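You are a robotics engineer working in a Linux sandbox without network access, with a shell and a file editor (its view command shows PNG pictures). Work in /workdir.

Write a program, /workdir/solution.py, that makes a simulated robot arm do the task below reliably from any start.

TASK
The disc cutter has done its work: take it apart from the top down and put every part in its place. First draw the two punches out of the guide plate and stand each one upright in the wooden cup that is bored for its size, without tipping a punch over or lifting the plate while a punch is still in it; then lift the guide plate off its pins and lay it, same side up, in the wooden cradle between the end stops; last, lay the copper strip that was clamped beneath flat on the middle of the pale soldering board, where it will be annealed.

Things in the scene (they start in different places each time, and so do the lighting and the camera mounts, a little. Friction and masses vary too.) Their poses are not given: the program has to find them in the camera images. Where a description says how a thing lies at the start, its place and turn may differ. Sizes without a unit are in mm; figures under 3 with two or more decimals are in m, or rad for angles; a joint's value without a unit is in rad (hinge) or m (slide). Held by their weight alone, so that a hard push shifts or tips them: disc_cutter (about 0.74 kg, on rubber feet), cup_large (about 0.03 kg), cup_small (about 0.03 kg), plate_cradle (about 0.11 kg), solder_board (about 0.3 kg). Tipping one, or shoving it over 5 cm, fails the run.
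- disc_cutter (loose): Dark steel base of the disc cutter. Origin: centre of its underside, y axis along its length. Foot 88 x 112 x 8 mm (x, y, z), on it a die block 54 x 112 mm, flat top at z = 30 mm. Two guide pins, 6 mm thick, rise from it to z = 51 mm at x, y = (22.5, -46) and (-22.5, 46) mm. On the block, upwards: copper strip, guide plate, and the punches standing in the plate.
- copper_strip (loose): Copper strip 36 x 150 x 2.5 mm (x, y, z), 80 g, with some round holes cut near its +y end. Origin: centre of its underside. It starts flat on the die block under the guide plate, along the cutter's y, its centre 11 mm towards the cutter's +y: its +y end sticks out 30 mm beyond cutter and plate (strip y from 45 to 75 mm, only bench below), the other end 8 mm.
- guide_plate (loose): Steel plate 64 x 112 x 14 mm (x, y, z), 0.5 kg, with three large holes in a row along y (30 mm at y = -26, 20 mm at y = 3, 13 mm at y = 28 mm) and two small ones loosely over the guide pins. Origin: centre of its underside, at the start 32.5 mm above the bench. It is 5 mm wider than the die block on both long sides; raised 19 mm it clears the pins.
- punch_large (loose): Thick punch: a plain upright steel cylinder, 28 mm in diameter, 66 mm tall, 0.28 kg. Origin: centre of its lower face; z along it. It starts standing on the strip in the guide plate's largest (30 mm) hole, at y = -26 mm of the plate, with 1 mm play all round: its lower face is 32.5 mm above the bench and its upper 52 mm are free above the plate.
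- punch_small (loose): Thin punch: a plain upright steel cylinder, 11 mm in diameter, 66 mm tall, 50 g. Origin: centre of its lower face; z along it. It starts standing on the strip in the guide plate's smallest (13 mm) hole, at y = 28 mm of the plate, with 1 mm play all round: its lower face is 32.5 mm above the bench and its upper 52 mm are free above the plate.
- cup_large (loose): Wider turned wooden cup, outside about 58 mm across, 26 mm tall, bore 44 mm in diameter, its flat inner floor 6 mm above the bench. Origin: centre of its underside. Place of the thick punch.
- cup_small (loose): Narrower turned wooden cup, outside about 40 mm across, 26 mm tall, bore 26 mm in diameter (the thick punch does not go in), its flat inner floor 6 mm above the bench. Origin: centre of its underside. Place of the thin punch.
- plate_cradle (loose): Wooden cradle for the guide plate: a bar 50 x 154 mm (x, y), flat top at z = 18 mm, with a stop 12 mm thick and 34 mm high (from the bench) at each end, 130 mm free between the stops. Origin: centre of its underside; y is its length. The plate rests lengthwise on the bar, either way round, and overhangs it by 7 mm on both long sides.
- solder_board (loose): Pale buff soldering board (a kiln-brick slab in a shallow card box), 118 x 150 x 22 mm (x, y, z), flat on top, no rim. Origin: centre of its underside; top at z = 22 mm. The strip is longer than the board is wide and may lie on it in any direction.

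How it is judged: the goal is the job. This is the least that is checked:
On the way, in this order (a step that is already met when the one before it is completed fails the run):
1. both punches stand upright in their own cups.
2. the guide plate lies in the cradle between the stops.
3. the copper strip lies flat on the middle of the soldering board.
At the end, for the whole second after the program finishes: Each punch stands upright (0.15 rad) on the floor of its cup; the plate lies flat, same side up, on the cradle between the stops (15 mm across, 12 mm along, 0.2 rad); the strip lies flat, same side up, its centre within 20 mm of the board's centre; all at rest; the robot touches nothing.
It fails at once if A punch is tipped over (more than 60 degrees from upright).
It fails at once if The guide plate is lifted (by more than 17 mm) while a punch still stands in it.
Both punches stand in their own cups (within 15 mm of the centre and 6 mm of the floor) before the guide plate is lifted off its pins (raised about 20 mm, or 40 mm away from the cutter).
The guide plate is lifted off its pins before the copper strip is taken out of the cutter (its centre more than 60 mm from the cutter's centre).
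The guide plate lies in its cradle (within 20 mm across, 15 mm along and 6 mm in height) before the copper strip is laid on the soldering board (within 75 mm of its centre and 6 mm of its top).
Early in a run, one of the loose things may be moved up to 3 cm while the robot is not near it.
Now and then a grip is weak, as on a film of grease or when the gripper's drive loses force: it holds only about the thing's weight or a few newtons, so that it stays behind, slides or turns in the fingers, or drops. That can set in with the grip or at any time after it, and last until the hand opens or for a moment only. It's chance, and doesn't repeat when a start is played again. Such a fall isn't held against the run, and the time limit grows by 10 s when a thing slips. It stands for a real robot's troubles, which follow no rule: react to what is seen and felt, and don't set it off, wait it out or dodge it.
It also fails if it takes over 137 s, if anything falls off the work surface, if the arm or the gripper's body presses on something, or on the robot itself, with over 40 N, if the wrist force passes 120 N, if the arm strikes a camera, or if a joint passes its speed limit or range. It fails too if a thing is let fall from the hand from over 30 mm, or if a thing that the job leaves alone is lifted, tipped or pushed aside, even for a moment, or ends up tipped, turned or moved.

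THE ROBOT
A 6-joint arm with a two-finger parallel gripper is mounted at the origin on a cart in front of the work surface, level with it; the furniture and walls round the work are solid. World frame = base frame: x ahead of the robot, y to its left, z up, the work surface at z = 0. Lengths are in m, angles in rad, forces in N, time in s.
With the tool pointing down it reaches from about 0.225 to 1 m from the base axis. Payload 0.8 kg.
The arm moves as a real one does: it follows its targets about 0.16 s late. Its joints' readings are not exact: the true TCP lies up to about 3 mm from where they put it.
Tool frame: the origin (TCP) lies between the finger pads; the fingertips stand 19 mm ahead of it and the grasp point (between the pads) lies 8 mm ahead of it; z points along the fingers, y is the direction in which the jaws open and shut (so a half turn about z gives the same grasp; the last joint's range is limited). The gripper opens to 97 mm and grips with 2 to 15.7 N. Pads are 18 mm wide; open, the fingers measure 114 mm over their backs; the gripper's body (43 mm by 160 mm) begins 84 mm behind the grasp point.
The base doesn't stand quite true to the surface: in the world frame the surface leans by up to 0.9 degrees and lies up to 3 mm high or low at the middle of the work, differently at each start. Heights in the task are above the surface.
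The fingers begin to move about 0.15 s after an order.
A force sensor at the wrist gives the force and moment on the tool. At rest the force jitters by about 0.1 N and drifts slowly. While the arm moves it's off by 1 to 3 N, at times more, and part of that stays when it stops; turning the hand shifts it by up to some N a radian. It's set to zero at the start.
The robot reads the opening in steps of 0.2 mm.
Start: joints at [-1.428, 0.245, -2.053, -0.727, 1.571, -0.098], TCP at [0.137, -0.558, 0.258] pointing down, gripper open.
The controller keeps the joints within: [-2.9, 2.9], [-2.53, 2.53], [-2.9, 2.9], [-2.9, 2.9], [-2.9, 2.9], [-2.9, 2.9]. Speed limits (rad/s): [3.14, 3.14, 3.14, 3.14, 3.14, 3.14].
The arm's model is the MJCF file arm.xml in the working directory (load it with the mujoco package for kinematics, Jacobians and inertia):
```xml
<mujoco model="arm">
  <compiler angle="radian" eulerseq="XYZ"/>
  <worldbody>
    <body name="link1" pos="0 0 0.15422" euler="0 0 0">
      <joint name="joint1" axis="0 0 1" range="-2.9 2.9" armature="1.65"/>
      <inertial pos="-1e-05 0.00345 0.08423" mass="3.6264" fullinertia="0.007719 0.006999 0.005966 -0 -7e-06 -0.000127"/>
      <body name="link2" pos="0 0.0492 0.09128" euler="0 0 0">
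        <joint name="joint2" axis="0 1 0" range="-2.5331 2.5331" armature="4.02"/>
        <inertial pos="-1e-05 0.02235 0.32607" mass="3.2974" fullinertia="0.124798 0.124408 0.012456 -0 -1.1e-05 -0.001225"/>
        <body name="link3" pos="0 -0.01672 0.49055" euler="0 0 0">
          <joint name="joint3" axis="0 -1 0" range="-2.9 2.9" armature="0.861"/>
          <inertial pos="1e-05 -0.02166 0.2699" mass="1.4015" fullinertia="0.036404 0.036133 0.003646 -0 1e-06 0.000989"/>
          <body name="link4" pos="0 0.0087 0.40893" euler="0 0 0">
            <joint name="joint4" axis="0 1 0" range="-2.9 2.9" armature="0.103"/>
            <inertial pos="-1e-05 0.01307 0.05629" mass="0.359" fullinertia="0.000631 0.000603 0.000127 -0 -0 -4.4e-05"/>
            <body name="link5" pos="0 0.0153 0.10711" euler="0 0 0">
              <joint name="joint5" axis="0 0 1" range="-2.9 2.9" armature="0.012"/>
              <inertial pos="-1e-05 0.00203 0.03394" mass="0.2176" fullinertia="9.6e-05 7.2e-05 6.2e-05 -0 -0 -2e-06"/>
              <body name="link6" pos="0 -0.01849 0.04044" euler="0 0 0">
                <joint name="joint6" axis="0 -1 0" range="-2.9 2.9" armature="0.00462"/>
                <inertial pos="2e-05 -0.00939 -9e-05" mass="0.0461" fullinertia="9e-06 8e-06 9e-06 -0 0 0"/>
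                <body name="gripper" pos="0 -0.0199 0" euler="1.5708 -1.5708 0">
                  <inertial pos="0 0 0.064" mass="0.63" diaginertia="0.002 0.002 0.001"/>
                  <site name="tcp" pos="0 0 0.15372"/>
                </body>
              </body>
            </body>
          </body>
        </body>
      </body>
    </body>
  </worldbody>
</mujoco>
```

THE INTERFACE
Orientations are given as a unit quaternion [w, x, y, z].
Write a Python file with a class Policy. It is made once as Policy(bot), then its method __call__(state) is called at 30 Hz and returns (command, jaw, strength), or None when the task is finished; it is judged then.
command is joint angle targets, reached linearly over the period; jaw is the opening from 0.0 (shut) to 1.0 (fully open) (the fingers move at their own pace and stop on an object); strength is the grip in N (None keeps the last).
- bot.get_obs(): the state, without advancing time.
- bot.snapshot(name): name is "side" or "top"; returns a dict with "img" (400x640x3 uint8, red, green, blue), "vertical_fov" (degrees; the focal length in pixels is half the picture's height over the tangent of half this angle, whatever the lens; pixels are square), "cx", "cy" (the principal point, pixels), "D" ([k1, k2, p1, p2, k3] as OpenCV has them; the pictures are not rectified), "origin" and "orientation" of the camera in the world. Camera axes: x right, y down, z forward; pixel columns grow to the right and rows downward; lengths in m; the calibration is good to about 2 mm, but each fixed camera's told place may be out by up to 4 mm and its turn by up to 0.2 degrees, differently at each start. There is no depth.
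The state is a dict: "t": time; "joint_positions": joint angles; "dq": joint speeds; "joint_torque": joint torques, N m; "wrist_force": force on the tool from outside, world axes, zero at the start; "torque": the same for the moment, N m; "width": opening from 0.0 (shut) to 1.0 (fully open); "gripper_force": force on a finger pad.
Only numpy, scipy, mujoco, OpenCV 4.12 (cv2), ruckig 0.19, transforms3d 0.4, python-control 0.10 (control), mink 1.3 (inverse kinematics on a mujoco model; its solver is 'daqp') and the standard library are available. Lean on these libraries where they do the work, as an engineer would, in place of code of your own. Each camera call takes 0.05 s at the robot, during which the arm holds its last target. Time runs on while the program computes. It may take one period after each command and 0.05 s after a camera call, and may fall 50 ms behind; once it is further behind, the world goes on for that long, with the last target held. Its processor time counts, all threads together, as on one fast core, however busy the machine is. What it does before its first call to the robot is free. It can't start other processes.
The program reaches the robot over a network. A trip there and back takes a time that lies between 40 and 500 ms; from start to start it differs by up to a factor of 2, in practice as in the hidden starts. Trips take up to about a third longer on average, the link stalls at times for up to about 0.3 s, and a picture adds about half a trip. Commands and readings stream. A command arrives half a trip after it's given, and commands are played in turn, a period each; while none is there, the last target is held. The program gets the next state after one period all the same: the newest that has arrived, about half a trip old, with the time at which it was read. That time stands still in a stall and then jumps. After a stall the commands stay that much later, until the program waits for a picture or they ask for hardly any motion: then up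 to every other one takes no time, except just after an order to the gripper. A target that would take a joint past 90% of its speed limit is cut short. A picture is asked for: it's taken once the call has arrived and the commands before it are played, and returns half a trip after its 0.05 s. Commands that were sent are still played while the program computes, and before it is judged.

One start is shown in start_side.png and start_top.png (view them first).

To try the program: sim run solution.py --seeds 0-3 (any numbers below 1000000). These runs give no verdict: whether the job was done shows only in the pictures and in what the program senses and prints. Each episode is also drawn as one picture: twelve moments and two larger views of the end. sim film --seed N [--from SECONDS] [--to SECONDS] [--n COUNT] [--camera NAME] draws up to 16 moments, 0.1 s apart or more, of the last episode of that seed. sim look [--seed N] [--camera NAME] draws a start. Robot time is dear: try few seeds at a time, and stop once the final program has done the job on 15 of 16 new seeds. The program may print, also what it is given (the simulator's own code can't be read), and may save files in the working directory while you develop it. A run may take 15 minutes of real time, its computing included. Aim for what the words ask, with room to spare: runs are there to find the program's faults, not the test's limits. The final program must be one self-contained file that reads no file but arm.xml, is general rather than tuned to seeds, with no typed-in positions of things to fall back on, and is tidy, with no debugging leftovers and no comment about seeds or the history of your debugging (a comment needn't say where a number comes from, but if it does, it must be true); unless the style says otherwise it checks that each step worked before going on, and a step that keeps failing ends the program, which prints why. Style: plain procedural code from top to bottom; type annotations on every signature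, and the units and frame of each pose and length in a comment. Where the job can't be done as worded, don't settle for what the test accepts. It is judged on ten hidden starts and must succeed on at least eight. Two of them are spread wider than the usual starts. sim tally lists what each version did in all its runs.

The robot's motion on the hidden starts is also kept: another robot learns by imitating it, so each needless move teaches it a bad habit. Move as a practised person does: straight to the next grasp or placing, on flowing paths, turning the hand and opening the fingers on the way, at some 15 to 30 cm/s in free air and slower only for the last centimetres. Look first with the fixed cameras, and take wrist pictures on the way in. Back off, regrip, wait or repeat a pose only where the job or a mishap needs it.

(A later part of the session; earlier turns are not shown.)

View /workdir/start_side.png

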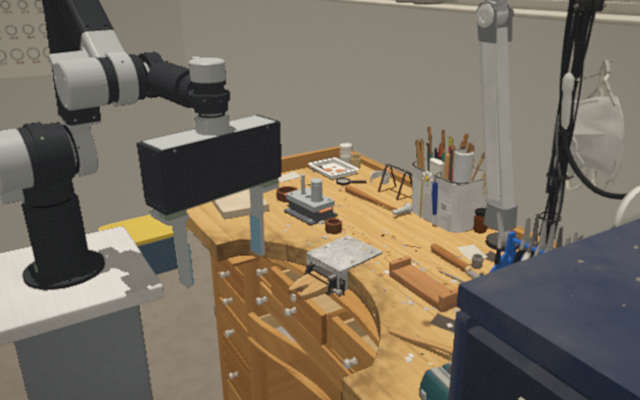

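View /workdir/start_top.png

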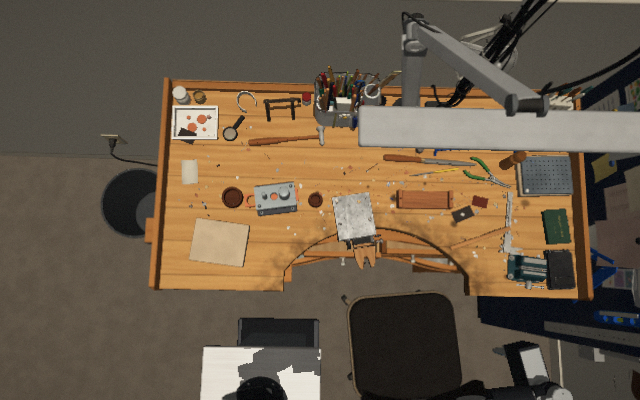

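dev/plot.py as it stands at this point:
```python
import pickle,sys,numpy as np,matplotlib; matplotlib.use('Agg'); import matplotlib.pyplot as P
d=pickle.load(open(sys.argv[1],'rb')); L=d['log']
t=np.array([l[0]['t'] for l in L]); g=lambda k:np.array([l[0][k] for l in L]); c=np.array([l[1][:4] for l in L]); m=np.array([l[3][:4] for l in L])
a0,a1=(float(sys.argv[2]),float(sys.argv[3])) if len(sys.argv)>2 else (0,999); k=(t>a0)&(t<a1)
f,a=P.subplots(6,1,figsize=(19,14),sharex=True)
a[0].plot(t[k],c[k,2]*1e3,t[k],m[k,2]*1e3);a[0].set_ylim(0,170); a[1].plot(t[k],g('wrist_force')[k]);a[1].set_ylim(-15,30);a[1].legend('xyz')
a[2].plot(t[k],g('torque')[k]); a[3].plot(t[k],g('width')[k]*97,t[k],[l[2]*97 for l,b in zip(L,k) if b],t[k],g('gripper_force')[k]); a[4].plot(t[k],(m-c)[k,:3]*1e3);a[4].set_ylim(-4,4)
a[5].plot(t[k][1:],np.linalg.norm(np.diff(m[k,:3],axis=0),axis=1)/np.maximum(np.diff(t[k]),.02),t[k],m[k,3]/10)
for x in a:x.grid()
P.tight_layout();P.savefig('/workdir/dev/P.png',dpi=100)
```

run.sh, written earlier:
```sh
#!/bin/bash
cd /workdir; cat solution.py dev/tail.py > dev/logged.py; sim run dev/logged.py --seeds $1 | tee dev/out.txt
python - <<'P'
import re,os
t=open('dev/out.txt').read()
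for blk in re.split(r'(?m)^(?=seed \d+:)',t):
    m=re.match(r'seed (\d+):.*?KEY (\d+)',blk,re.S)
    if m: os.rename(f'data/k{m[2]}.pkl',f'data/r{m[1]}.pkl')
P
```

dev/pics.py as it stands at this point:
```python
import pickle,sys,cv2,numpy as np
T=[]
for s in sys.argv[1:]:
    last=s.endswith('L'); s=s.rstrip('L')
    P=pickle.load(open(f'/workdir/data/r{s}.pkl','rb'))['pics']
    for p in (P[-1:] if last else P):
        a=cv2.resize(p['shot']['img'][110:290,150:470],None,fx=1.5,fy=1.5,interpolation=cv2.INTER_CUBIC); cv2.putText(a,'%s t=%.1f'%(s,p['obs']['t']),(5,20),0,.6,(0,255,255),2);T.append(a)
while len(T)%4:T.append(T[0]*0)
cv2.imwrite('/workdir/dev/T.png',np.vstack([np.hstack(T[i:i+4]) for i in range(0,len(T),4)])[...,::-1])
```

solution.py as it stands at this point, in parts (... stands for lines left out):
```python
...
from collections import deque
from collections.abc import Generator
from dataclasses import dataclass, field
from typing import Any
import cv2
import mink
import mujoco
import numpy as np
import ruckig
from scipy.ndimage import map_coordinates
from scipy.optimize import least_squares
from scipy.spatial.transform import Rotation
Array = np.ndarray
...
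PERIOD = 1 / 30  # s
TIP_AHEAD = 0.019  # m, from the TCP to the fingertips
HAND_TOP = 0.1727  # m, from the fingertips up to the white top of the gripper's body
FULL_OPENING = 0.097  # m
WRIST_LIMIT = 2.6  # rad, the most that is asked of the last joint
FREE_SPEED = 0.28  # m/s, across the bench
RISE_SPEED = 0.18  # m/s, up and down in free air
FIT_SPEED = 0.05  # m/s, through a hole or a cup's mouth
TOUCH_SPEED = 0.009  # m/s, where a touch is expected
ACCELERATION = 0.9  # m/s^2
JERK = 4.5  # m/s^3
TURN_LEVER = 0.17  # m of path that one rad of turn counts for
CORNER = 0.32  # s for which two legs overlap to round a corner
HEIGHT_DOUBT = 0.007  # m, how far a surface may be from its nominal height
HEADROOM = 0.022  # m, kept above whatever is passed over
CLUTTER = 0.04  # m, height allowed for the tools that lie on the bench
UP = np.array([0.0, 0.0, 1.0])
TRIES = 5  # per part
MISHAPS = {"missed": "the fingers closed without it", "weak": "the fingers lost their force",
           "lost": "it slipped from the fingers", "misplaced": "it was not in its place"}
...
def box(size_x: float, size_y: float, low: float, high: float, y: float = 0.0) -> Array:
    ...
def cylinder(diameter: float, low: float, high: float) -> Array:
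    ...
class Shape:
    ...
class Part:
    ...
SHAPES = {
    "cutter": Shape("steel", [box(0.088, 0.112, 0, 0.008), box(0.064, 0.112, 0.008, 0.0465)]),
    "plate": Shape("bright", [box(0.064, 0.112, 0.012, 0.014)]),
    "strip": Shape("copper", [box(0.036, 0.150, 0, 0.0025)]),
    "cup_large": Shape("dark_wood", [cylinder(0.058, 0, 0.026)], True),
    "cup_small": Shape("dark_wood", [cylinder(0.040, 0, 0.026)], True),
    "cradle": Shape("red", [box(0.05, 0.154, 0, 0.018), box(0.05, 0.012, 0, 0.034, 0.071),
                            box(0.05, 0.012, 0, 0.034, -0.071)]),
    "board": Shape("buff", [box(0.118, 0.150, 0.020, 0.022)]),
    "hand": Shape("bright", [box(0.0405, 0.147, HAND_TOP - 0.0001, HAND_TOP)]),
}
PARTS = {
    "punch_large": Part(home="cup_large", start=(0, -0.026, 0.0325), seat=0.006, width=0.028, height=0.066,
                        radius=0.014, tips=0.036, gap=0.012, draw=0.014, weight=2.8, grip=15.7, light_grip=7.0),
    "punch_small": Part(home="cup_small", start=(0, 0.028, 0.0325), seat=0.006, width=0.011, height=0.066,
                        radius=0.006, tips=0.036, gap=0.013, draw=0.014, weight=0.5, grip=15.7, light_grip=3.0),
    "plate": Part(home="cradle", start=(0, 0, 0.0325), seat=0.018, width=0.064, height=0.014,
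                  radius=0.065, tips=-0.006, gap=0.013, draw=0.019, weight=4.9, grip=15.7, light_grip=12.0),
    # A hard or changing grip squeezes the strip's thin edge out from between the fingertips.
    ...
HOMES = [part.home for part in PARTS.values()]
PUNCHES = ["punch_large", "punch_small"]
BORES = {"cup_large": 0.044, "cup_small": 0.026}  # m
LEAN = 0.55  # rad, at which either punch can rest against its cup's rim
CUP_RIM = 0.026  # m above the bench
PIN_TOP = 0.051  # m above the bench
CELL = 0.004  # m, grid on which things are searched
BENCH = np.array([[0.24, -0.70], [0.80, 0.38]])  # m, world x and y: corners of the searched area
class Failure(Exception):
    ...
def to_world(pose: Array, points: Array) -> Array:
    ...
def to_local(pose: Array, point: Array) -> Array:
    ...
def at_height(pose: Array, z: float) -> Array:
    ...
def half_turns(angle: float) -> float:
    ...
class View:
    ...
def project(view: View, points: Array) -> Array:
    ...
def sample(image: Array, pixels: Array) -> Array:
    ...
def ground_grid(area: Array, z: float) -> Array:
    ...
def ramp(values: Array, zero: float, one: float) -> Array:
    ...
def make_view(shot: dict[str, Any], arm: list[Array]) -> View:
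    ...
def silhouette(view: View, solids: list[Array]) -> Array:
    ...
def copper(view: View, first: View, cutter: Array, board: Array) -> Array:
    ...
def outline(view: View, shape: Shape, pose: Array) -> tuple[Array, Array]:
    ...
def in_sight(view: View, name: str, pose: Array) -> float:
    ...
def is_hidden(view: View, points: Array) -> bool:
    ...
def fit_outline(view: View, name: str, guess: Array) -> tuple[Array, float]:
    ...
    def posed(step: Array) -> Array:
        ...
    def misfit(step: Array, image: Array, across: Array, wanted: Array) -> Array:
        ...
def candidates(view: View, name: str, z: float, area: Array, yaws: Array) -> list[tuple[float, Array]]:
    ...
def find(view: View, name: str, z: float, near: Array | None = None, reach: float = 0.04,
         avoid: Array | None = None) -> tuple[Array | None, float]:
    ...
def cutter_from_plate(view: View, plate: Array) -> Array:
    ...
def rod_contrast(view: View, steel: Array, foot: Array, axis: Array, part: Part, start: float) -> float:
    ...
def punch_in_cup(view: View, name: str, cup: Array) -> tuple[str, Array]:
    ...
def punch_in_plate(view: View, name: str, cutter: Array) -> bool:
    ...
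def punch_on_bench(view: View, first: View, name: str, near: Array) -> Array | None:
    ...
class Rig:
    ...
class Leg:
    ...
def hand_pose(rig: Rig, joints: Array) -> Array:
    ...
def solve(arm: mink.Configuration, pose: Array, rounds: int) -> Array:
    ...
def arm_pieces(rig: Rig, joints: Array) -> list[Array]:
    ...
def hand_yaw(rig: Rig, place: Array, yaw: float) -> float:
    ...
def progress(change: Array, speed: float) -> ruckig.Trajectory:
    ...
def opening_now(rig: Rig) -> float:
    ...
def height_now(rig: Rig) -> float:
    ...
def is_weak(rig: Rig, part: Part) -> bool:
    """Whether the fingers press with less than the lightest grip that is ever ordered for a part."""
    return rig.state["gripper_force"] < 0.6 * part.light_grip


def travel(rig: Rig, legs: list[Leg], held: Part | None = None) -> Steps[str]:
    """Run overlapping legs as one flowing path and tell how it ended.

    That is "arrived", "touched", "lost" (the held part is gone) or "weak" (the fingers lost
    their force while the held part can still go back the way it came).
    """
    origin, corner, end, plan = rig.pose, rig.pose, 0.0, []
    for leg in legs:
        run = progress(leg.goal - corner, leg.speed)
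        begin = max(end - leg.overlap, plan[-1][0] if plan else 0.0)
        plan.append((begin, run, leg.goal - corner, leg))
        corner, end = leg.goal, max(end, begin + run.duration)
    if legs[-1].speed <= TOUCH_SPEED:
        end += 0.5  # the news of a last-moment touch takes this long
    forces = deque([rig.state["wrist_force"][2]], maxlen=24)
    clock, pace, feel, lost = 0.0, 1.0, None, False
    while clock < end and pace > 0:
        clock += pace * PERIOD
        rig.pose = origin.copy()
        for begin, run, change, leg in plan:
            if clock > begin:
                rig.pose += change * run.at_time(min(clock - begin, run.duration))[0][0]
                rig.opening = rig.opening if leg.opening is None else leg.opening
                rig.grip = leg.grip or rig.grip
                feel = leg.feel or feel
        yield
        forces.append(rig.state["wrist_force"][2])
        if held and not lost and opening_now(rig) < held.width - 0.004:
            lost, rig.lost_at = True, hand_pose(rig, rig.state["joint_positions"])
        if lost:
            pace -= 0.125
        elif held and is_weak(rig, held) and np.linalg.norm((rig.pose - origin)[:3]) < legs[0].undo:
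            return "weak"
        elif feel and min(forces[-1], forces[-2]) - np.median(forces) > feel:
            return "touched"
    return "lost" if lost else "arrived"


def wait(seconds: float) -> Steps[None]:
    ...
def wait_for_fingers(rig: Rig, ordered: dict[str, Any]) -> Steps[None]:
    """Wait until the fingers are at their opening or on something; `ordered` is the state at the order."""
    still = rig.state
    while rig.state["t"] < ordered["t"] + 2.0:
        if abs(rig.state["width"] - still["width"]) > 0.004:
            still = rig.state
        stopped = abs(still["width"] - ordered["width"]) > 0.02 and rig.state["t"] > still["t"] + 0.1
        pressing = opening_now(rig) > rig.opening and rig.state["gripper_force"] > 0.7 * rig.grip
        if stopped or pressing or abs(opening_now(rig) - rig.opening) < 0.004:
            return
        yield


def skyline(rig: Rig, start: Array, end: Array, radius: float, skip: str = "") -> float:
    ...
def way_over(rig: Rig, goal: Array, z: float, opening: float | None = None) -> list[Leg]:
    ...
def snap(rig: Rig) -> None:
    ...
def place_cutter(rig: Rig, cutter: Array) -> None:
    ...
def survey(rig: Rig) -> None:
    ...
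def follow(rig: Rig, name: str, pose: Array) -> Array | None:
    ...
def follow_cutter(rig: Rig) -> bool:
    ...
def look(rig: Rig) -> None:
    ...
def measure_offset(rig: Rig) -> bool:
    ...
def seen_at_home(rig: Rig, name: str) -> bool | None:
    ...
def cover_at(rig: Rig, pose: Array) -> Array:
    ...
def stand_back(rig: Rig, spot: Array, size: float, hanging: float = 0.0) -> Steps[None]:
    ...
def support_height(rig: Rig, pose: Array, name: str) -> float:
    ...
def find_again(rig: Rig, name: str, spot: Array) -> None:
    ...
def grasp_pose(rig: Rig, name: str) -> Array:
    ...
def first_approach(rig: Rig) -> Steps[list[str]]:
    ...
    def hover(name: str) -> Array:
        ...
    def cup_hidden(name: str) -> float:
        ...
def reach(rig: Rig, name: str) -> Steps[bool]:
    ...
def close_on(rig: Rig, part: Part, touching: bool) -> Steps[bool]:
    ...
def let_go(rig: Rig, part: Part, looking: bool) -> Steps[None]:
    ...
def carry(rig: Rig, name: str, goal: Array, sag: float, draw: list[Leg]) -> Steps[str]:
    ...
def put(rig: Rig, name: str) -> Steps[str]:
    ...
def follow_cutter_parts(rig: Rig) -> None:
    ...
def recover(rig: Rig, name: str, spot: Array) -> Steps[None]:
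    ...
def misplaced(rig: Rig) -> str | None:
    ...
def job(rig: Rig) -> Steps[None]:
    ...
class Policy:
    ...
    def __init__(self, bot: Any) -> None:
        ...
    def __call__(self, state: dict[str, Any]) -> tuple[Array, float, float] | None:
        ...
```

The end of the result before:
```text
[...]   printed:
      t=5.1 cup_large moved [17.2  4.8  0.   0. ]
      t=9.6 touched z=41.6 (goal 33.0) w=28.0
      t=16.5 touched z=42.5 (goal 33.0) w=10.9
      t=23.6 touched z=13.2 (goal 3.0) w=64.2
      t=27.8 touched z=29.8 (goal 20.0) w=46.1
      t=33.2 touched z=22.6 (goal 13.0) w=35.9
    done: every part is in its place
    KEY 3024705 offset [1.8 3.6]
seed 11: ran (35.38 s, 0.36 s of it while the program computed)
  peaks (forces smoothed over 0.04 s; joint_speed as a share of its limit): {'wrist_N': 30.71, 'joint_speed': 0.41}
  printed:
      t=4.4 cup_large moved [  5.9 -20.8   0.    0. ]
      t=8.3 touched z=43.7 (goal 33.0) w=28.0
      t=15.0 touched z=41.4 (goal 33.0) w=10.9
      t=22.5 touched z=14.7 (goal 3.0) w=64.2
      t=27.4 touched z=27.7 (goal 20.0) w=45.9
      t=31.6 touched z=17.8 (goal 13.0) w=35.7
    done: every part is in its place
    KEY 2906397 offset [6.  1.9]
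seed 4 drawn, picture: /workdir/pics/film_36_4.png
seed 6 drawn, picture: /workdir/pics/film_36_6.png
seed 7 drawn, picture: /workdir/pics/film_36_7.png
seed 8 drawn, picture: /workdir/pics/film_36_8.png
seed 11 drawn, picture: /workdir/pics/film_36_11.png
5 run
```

```bash
cd /workdir/dev; python plot.py ../data/r6.pkl; python pics.py 4L 6L 7L 8L 11L; cd ..; sim film --seed 6 --from 4.5 --to 16 --n 16 --camera side
```

View /workdir/dev/P.png

View /workdir/dev/T.png

```text
picture: /workdir/pics/part_0_6.png
```

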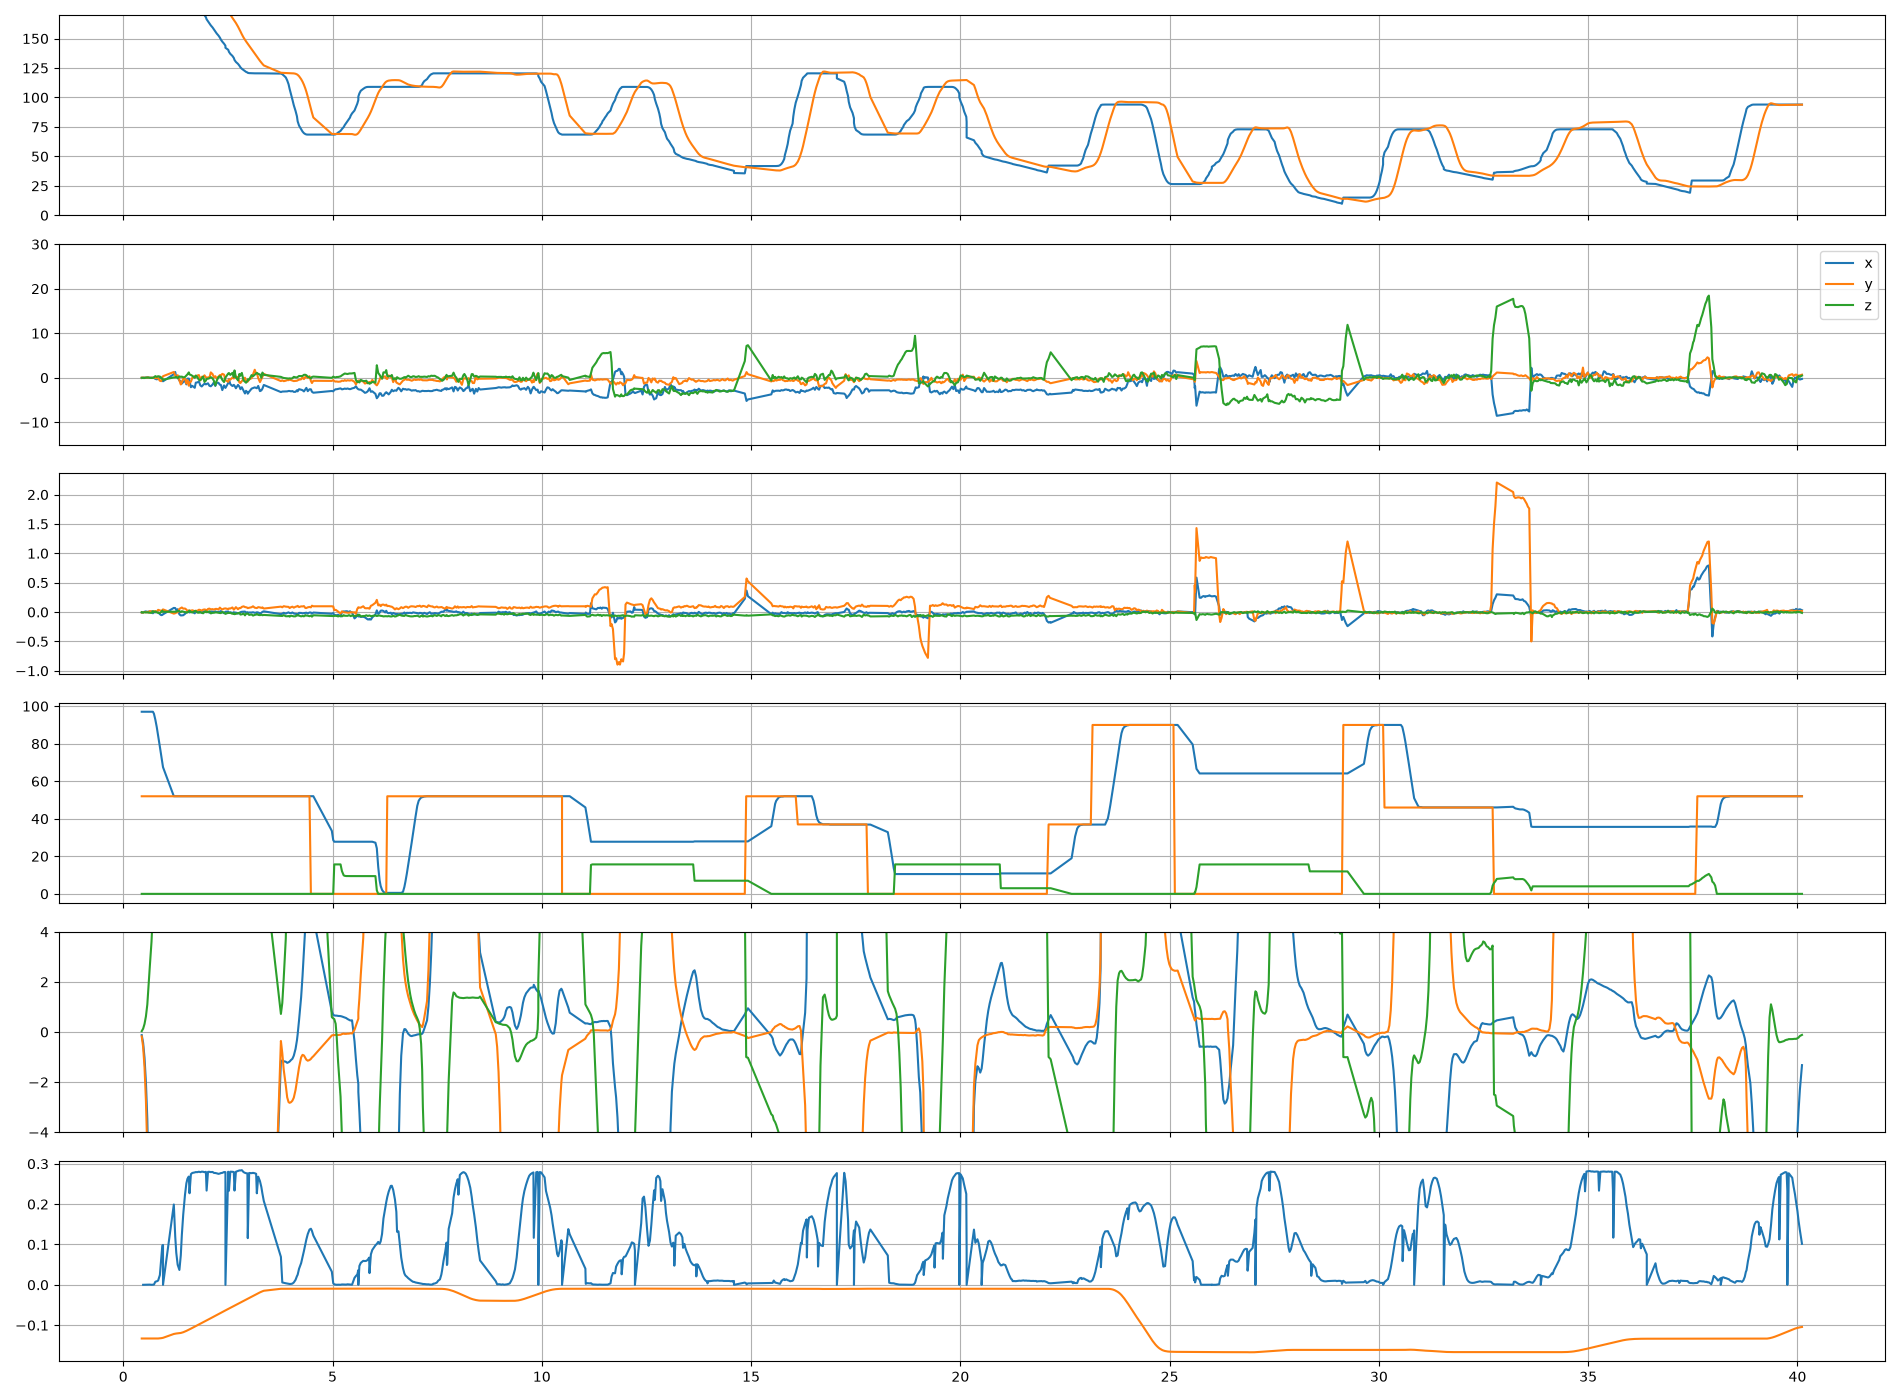

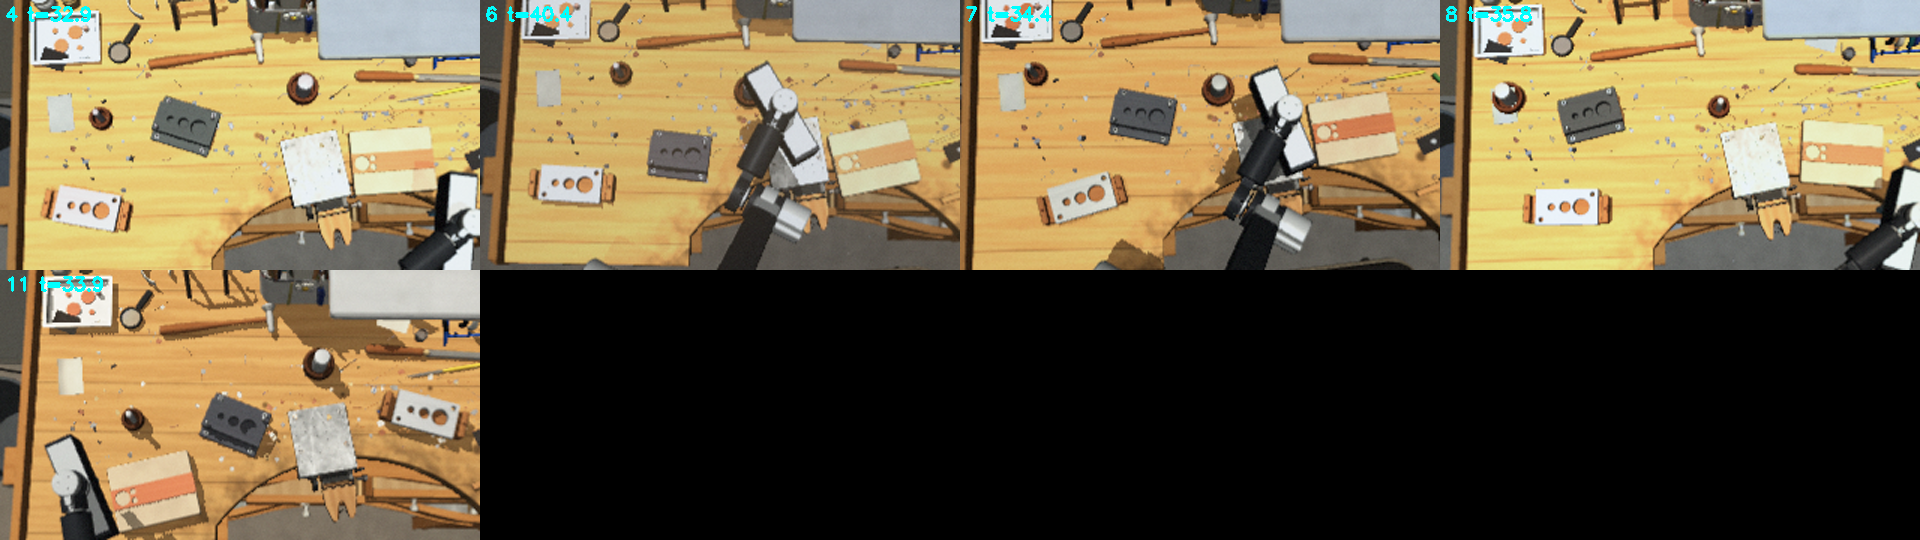

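```bash
cd /workdir; python - <<'E'
s=open('solution.py').read()
def rep(a,b):
    global s
    assert s.count(a)==1,a
    s=s.replace(a,b)
rep('''    """Whether the fingers press with less than the lightest grip that is ever ordered for a part."""
    return rig.state["gripper_force"] < 0.6 * part.light_grip''','''    """Whether the fingers press with much less than the grip that carries a part."""
    return rig.state["gripper_force"] < 0.72 * part.grip''')
rep('> 0.7 * rig.grip','> 0.85 * rig.grip')
rep('''    if legs[-1].speed <= TOUCH_SPEED:
        end += 0.5  # the news of a last-moment touch takes this long
''','''    groping = plan[-1][0] if legs[-1].speed <= TOUCH_SPEED else np.inf  # s, when the slow search starts
    if groping < end:
        end += 0.5  # the news of a last-moment touch takes this long
    stamps = deque([-1.0, rig.state["t"]], maxlen=3)
''')
rep('''        clock += pace * PERIOD
''','''        stalled = stamps[0] == stamps[-1]
        if not (stalled and clock > groping):  # don't press on while no force readings come
            clock += pace * PERIOD
''')
rep('''        forces.append(rig.state["wrist_force"][2])
''','''        stamps.append(rig.state["t"])
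        forces.append(rig.state["wrist_force"][2])
''')
open('solution.py','w').write(s)
E
python - <<'E'
import pickle,numpy as np
for s in range(12):
    L=pickle.load(open(f'/workdir/data/r{s}.pkl','rb'))['log']; out=[]
    for w in (28,11,64,36):
        f=[l[0]['gripper_force'] for l in L if abs(l[0]['width']*97-w)<1 and l[2]==0][:14]; out.append(np.round(f[:3]+[min(f[3:])],1).tolist())
    print(s,out)
E
cat > dev/fault.py <<'E'

_put=put; _close=close_on
PLAN={3189772:('rim','plate_drop'),3375878:('beside','strip_drop'),3017785:('cup_drop','plate_weak')}
def put(rig,name):
    F=rig.faults
    if name=='punch_small' and 'rim' in F: F.remove('rim'); rig.poses['cup_small']=rig.poses['cup_small']+[.010,.010,0,0]; print('INJECT rim')
    if name=='punch_small' and 'beside' in F: F.remove('beside'); rig.poses['cup_small']=rig.poses['cup_small']+[-.022,-.021,0,0]; print('INJECT beside')
    rig.now=name; rig.p0=rig.pose.copy()
    r=yield from _put(rig,name)
    rig.now=None
    return r
_Q=Policy
class Policy(_Q):
    def __call__(s,st):
        o=super().__call__(st); r=s.rig
        if not hasattr(r,'faults'): r.faults=list(PLAN[int(s.b.pics[0]['shot']['origin'][0]*1e7)]); r.now=None; s.k=0
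        if o is None: return o
        q,j,g=o; F=r.faults
        d=np.hypot(*(r.pose-r.p0)[:2]) if r.now else 0
        for f,c in (('plate_drop',r.now=='plate' and np.hypot(*(r.pose-r.poses['cradle'])[:2])<.05),('strip_drop',r.now=='strip' and d>.06),('cup_drop',r.now=='punch_small' and d>.1 and r.pose[2]<.062)):
            if c and f in F: F.remove(f); s.k=4; s.w=st['width']+.05; print('INJECT',f,st['t'])
        if s.k>0: s.k-=1; j=s.w
        if 'plate_weak' in F and r.now=='plate':
            if r.pose[2]>.036: g=2.
            s.seen=True
        elif 'plate_weak' in F and getattr(s,'seen',0): F.remove('plate_weak')
        return q,j,g
E
sed 's#dev/tail.py#dev/tail.py dev/fault.py#; s#data/r{#data/f{#; s#logged#faulted#g' dev/run.sh > dev/runf.sh; bash dev/runf.sh 0-2
```

```text
0 [[15.7, 15.7, 15.7, 15.7], [0.1, 15.7, 15.7, 15.7], [3.7, 15.7, 15.7, 15.7], [0.0, 0.0, 0.0, 0.0]]
1 [[0.9, 15.7, 15.7, 15.7], [16.1, 15.7, 15.7, 15.7], [3.8, 15.7, 15.7, 15.7], [0.0, 0.0, 0.0, 4.0]]
2 [[15.7, 15.7, 15.7, 15.7], [15.7, 15.7, 15.7, 15.7], [15.7, 15.7, 15.7, 15.7], [0.0, 0.0, 0.0, 0.0]]
3 [[15.7, 15.7, 15.7, 15.7], [16.0, 15.6, 15.6, 1.0], [15.7, 15.7, 15.7, 15.7], [0.0, 0.0, 0.0, 0.0]]
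4 [[0.0, 15.7, 15.7, 15.7], [15.7, 15.7, 15.7, 15.7], [3.7, 15.7, 15.7, 15.7], [0.0, 0.0, 0.0, 4.0]]
5 [[15.7, 15.7, 15.7, 15.7], [15.7, 15.7, 15.7, 13.7], [15.7, 15.7, 15.7, 15.7], [0.0, 0.0, 0.0, 0.0]]
6 [[0.0, 15.7, 15.7, 9.5], [15.7, 15.7, 15.7, 15.7], [15.7, 15.7, 15.7, 15.7], [0.0, 0.0, 0.0, 1.8]]
7 [[15.7, 15.7, 15.7, 15.7], [15.7, 15.7, 15.7, 15.7], [15.7, 15.7, 15.7, 15.7], [0.0, 0.0, 0.0, 4.0]]
8 [[15.7, 15.7, 15.7, 15.7], [15.7, 15.7, 15.7, 15.7], [15.7, 15.7, 15.7, 15.7], [0.0, 0.0, 0.0, 0.0]]
9 [[15.7, 15.7, 15.7, 15.7], [0.1, 15.7, 15.7, 15.7], [4.9, 15.7, 15.7, 15.7], [0.0, 0.0, 0.0, 2.4]]
10 [[15.7, 15.7, 15.7, 15.7], [1.0, 1.0, 15.6, 15.6], [15.7, 15.7, 15.7, 15.7], [0.0, 0.0, 0.0, 2.4]]
11 [[15.7, 15.7, 15.7, 15.7], [15.6, 15.6, 15.6, 15.6], [15.7, 15.7, 15.7, 15.7], [0.0, 0.0, 0.0, 3.7]]
seed 0: ran (58.24 s, 1.13 s of it while the program computed)
  peaks (forces smoothed over 0.04 s; joint_speed as a share of its limit): {'wrist_N': 32.51, 'joint_speed': 0.61}
  printed:
      t=4.5 cup_small moved [ 9.1 11.8  0.   0. ]
      t=9.1 touched z=44.1 (goal 33.0) w=28.0
    INJECT rim
      t=12.5 cup_small moved [10. 10.  0.  0.]
      t=14.8 touched z=59.2 (goal 33.0) w=11.1
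    punch_small: it touched 17 mm early
      t=16.8 cup_small moved [-9.9 -9.7  0.   0. ]
      t=21.3 touched z=33.6 (goal 33.0) w=10.9
    INJECT plate_drop 26.775
      t=27.8 lost z=70.1 (goal 3.0) w=24.6
    plate: it slipped from the fingers
      t=33.6 touched z=18.5 (goal -10.0) w=90.0
      t=33.6 cradle moved [ 5.8 -3.2  0.  11.8]
    plate: the fingers closed without it
      t=36.9 cradle moved [-14.3   0.4   0.    8. ]
      t=40.4 touched z=18.5 (goal -10.0) w=90.0
      t=40.4 cradle moved [ 4.6 -3.7  0.  -5.5]
    plate: the fingers closed without it
      t=44.8 cradle moved [-13.4   1.3   0.    8. ]
      t=48.1 touched z=18.6 (goal -10.0) w=90.0
      t=48.2 cradle moved [ 3.3 -3.4  0.  17.5]
    plate: the fingers closed without it
      t=52.5 cradle moved [-16.1   0.4   0.   20.6]
      t=55.7 touched z=18.5 (goal -10.0) w=90.0
      t=55.8 cradle moved [ 2.6 -3.2  0.   5.4]
    plate: the fingers closed without it
    stopped: plate failed 5 times; the last time the fingers closed without it
    KEY 3189772 offset [-2.1  1.7]
seed 1: ran (44.62 s, 0.47 s of it while the program computed)
  peaks (forces smoothed over 0.04 s; joint_speed as a share of its limit): {'wrist_N': 26.66, 'joint_speed': 0.41}
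  printed:
      t=4.8 cup_large moved [ -9.4 -18.4   0.    0. ]
      t=8.7 touched z=42.2 (goal 33.0) w=28.0
    INJECT beside
      t=12.0 cup_small moved [-22. -21.   0.   0.]
      t=16.1 touched z=35.6 (goal 33.0) w=10.9
      t=23.0 touched z=14.5 (goal 3.0) w=64.2
      t=27.0 touched z=29.6 (goal 20.0) w=46.1
    INJECT strip_drop 28.8167
      t=29.6 lost z=96.0 (goal 13.0) w=1.8
    strip: it slipped from the fingers
      t=35.3 touched z=-0.2 (goal -10.0) w=46.1
      t=40.4 touched z=22.8 (goal 13.0) w=35.9
    done: every part is in its place
    KEY 3375878 offset [ 3.4 -2.4]
seed 2: ran (46.58 s, 0.5 s of it while the program computed)
  peaks (forces smoothed over 0.04 s; joint_speed as a share of its limit): {'wrist_N': 23.7, 'joint_speed': 0.46}
  printed:
      t=4.6 cradle moved [ 9.6 27.   0.   2.3]
      t=8.9 touched z=44.5 (goal 33.0) w=28.0
    INJECT cup_drop 14.0917
      t=14.6 touched z=53.2 (goal 33.0) w=10.9
    punch_small: it touched 11 mm early
      t=20.2 touched z=51.7 (goal 33.0) w=10.9
      t=24.9 lost z=71.9 (goal 3.0) w=10.2
    plate: it slipped from the fingers
      t=33.4 touched z=12.8 (goal 3.0) w=64.2
      t=37.2 touched z=31.2 (goal 20.0) w=46.1
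      t=42.4 touched z=18.9 (goal 13.0) w=35.7
    done: every part is in its place
    KEY 3017785 offset [-2.6  1.1]
seed 0 drawn, picture: /workdir/pics/film_39_0.png
seed 1 drawn, picture: /workdir/pics/film_39_1.png
seed 2 drawn, picture: /workdir/pics/film_39_2.png
3 run
```

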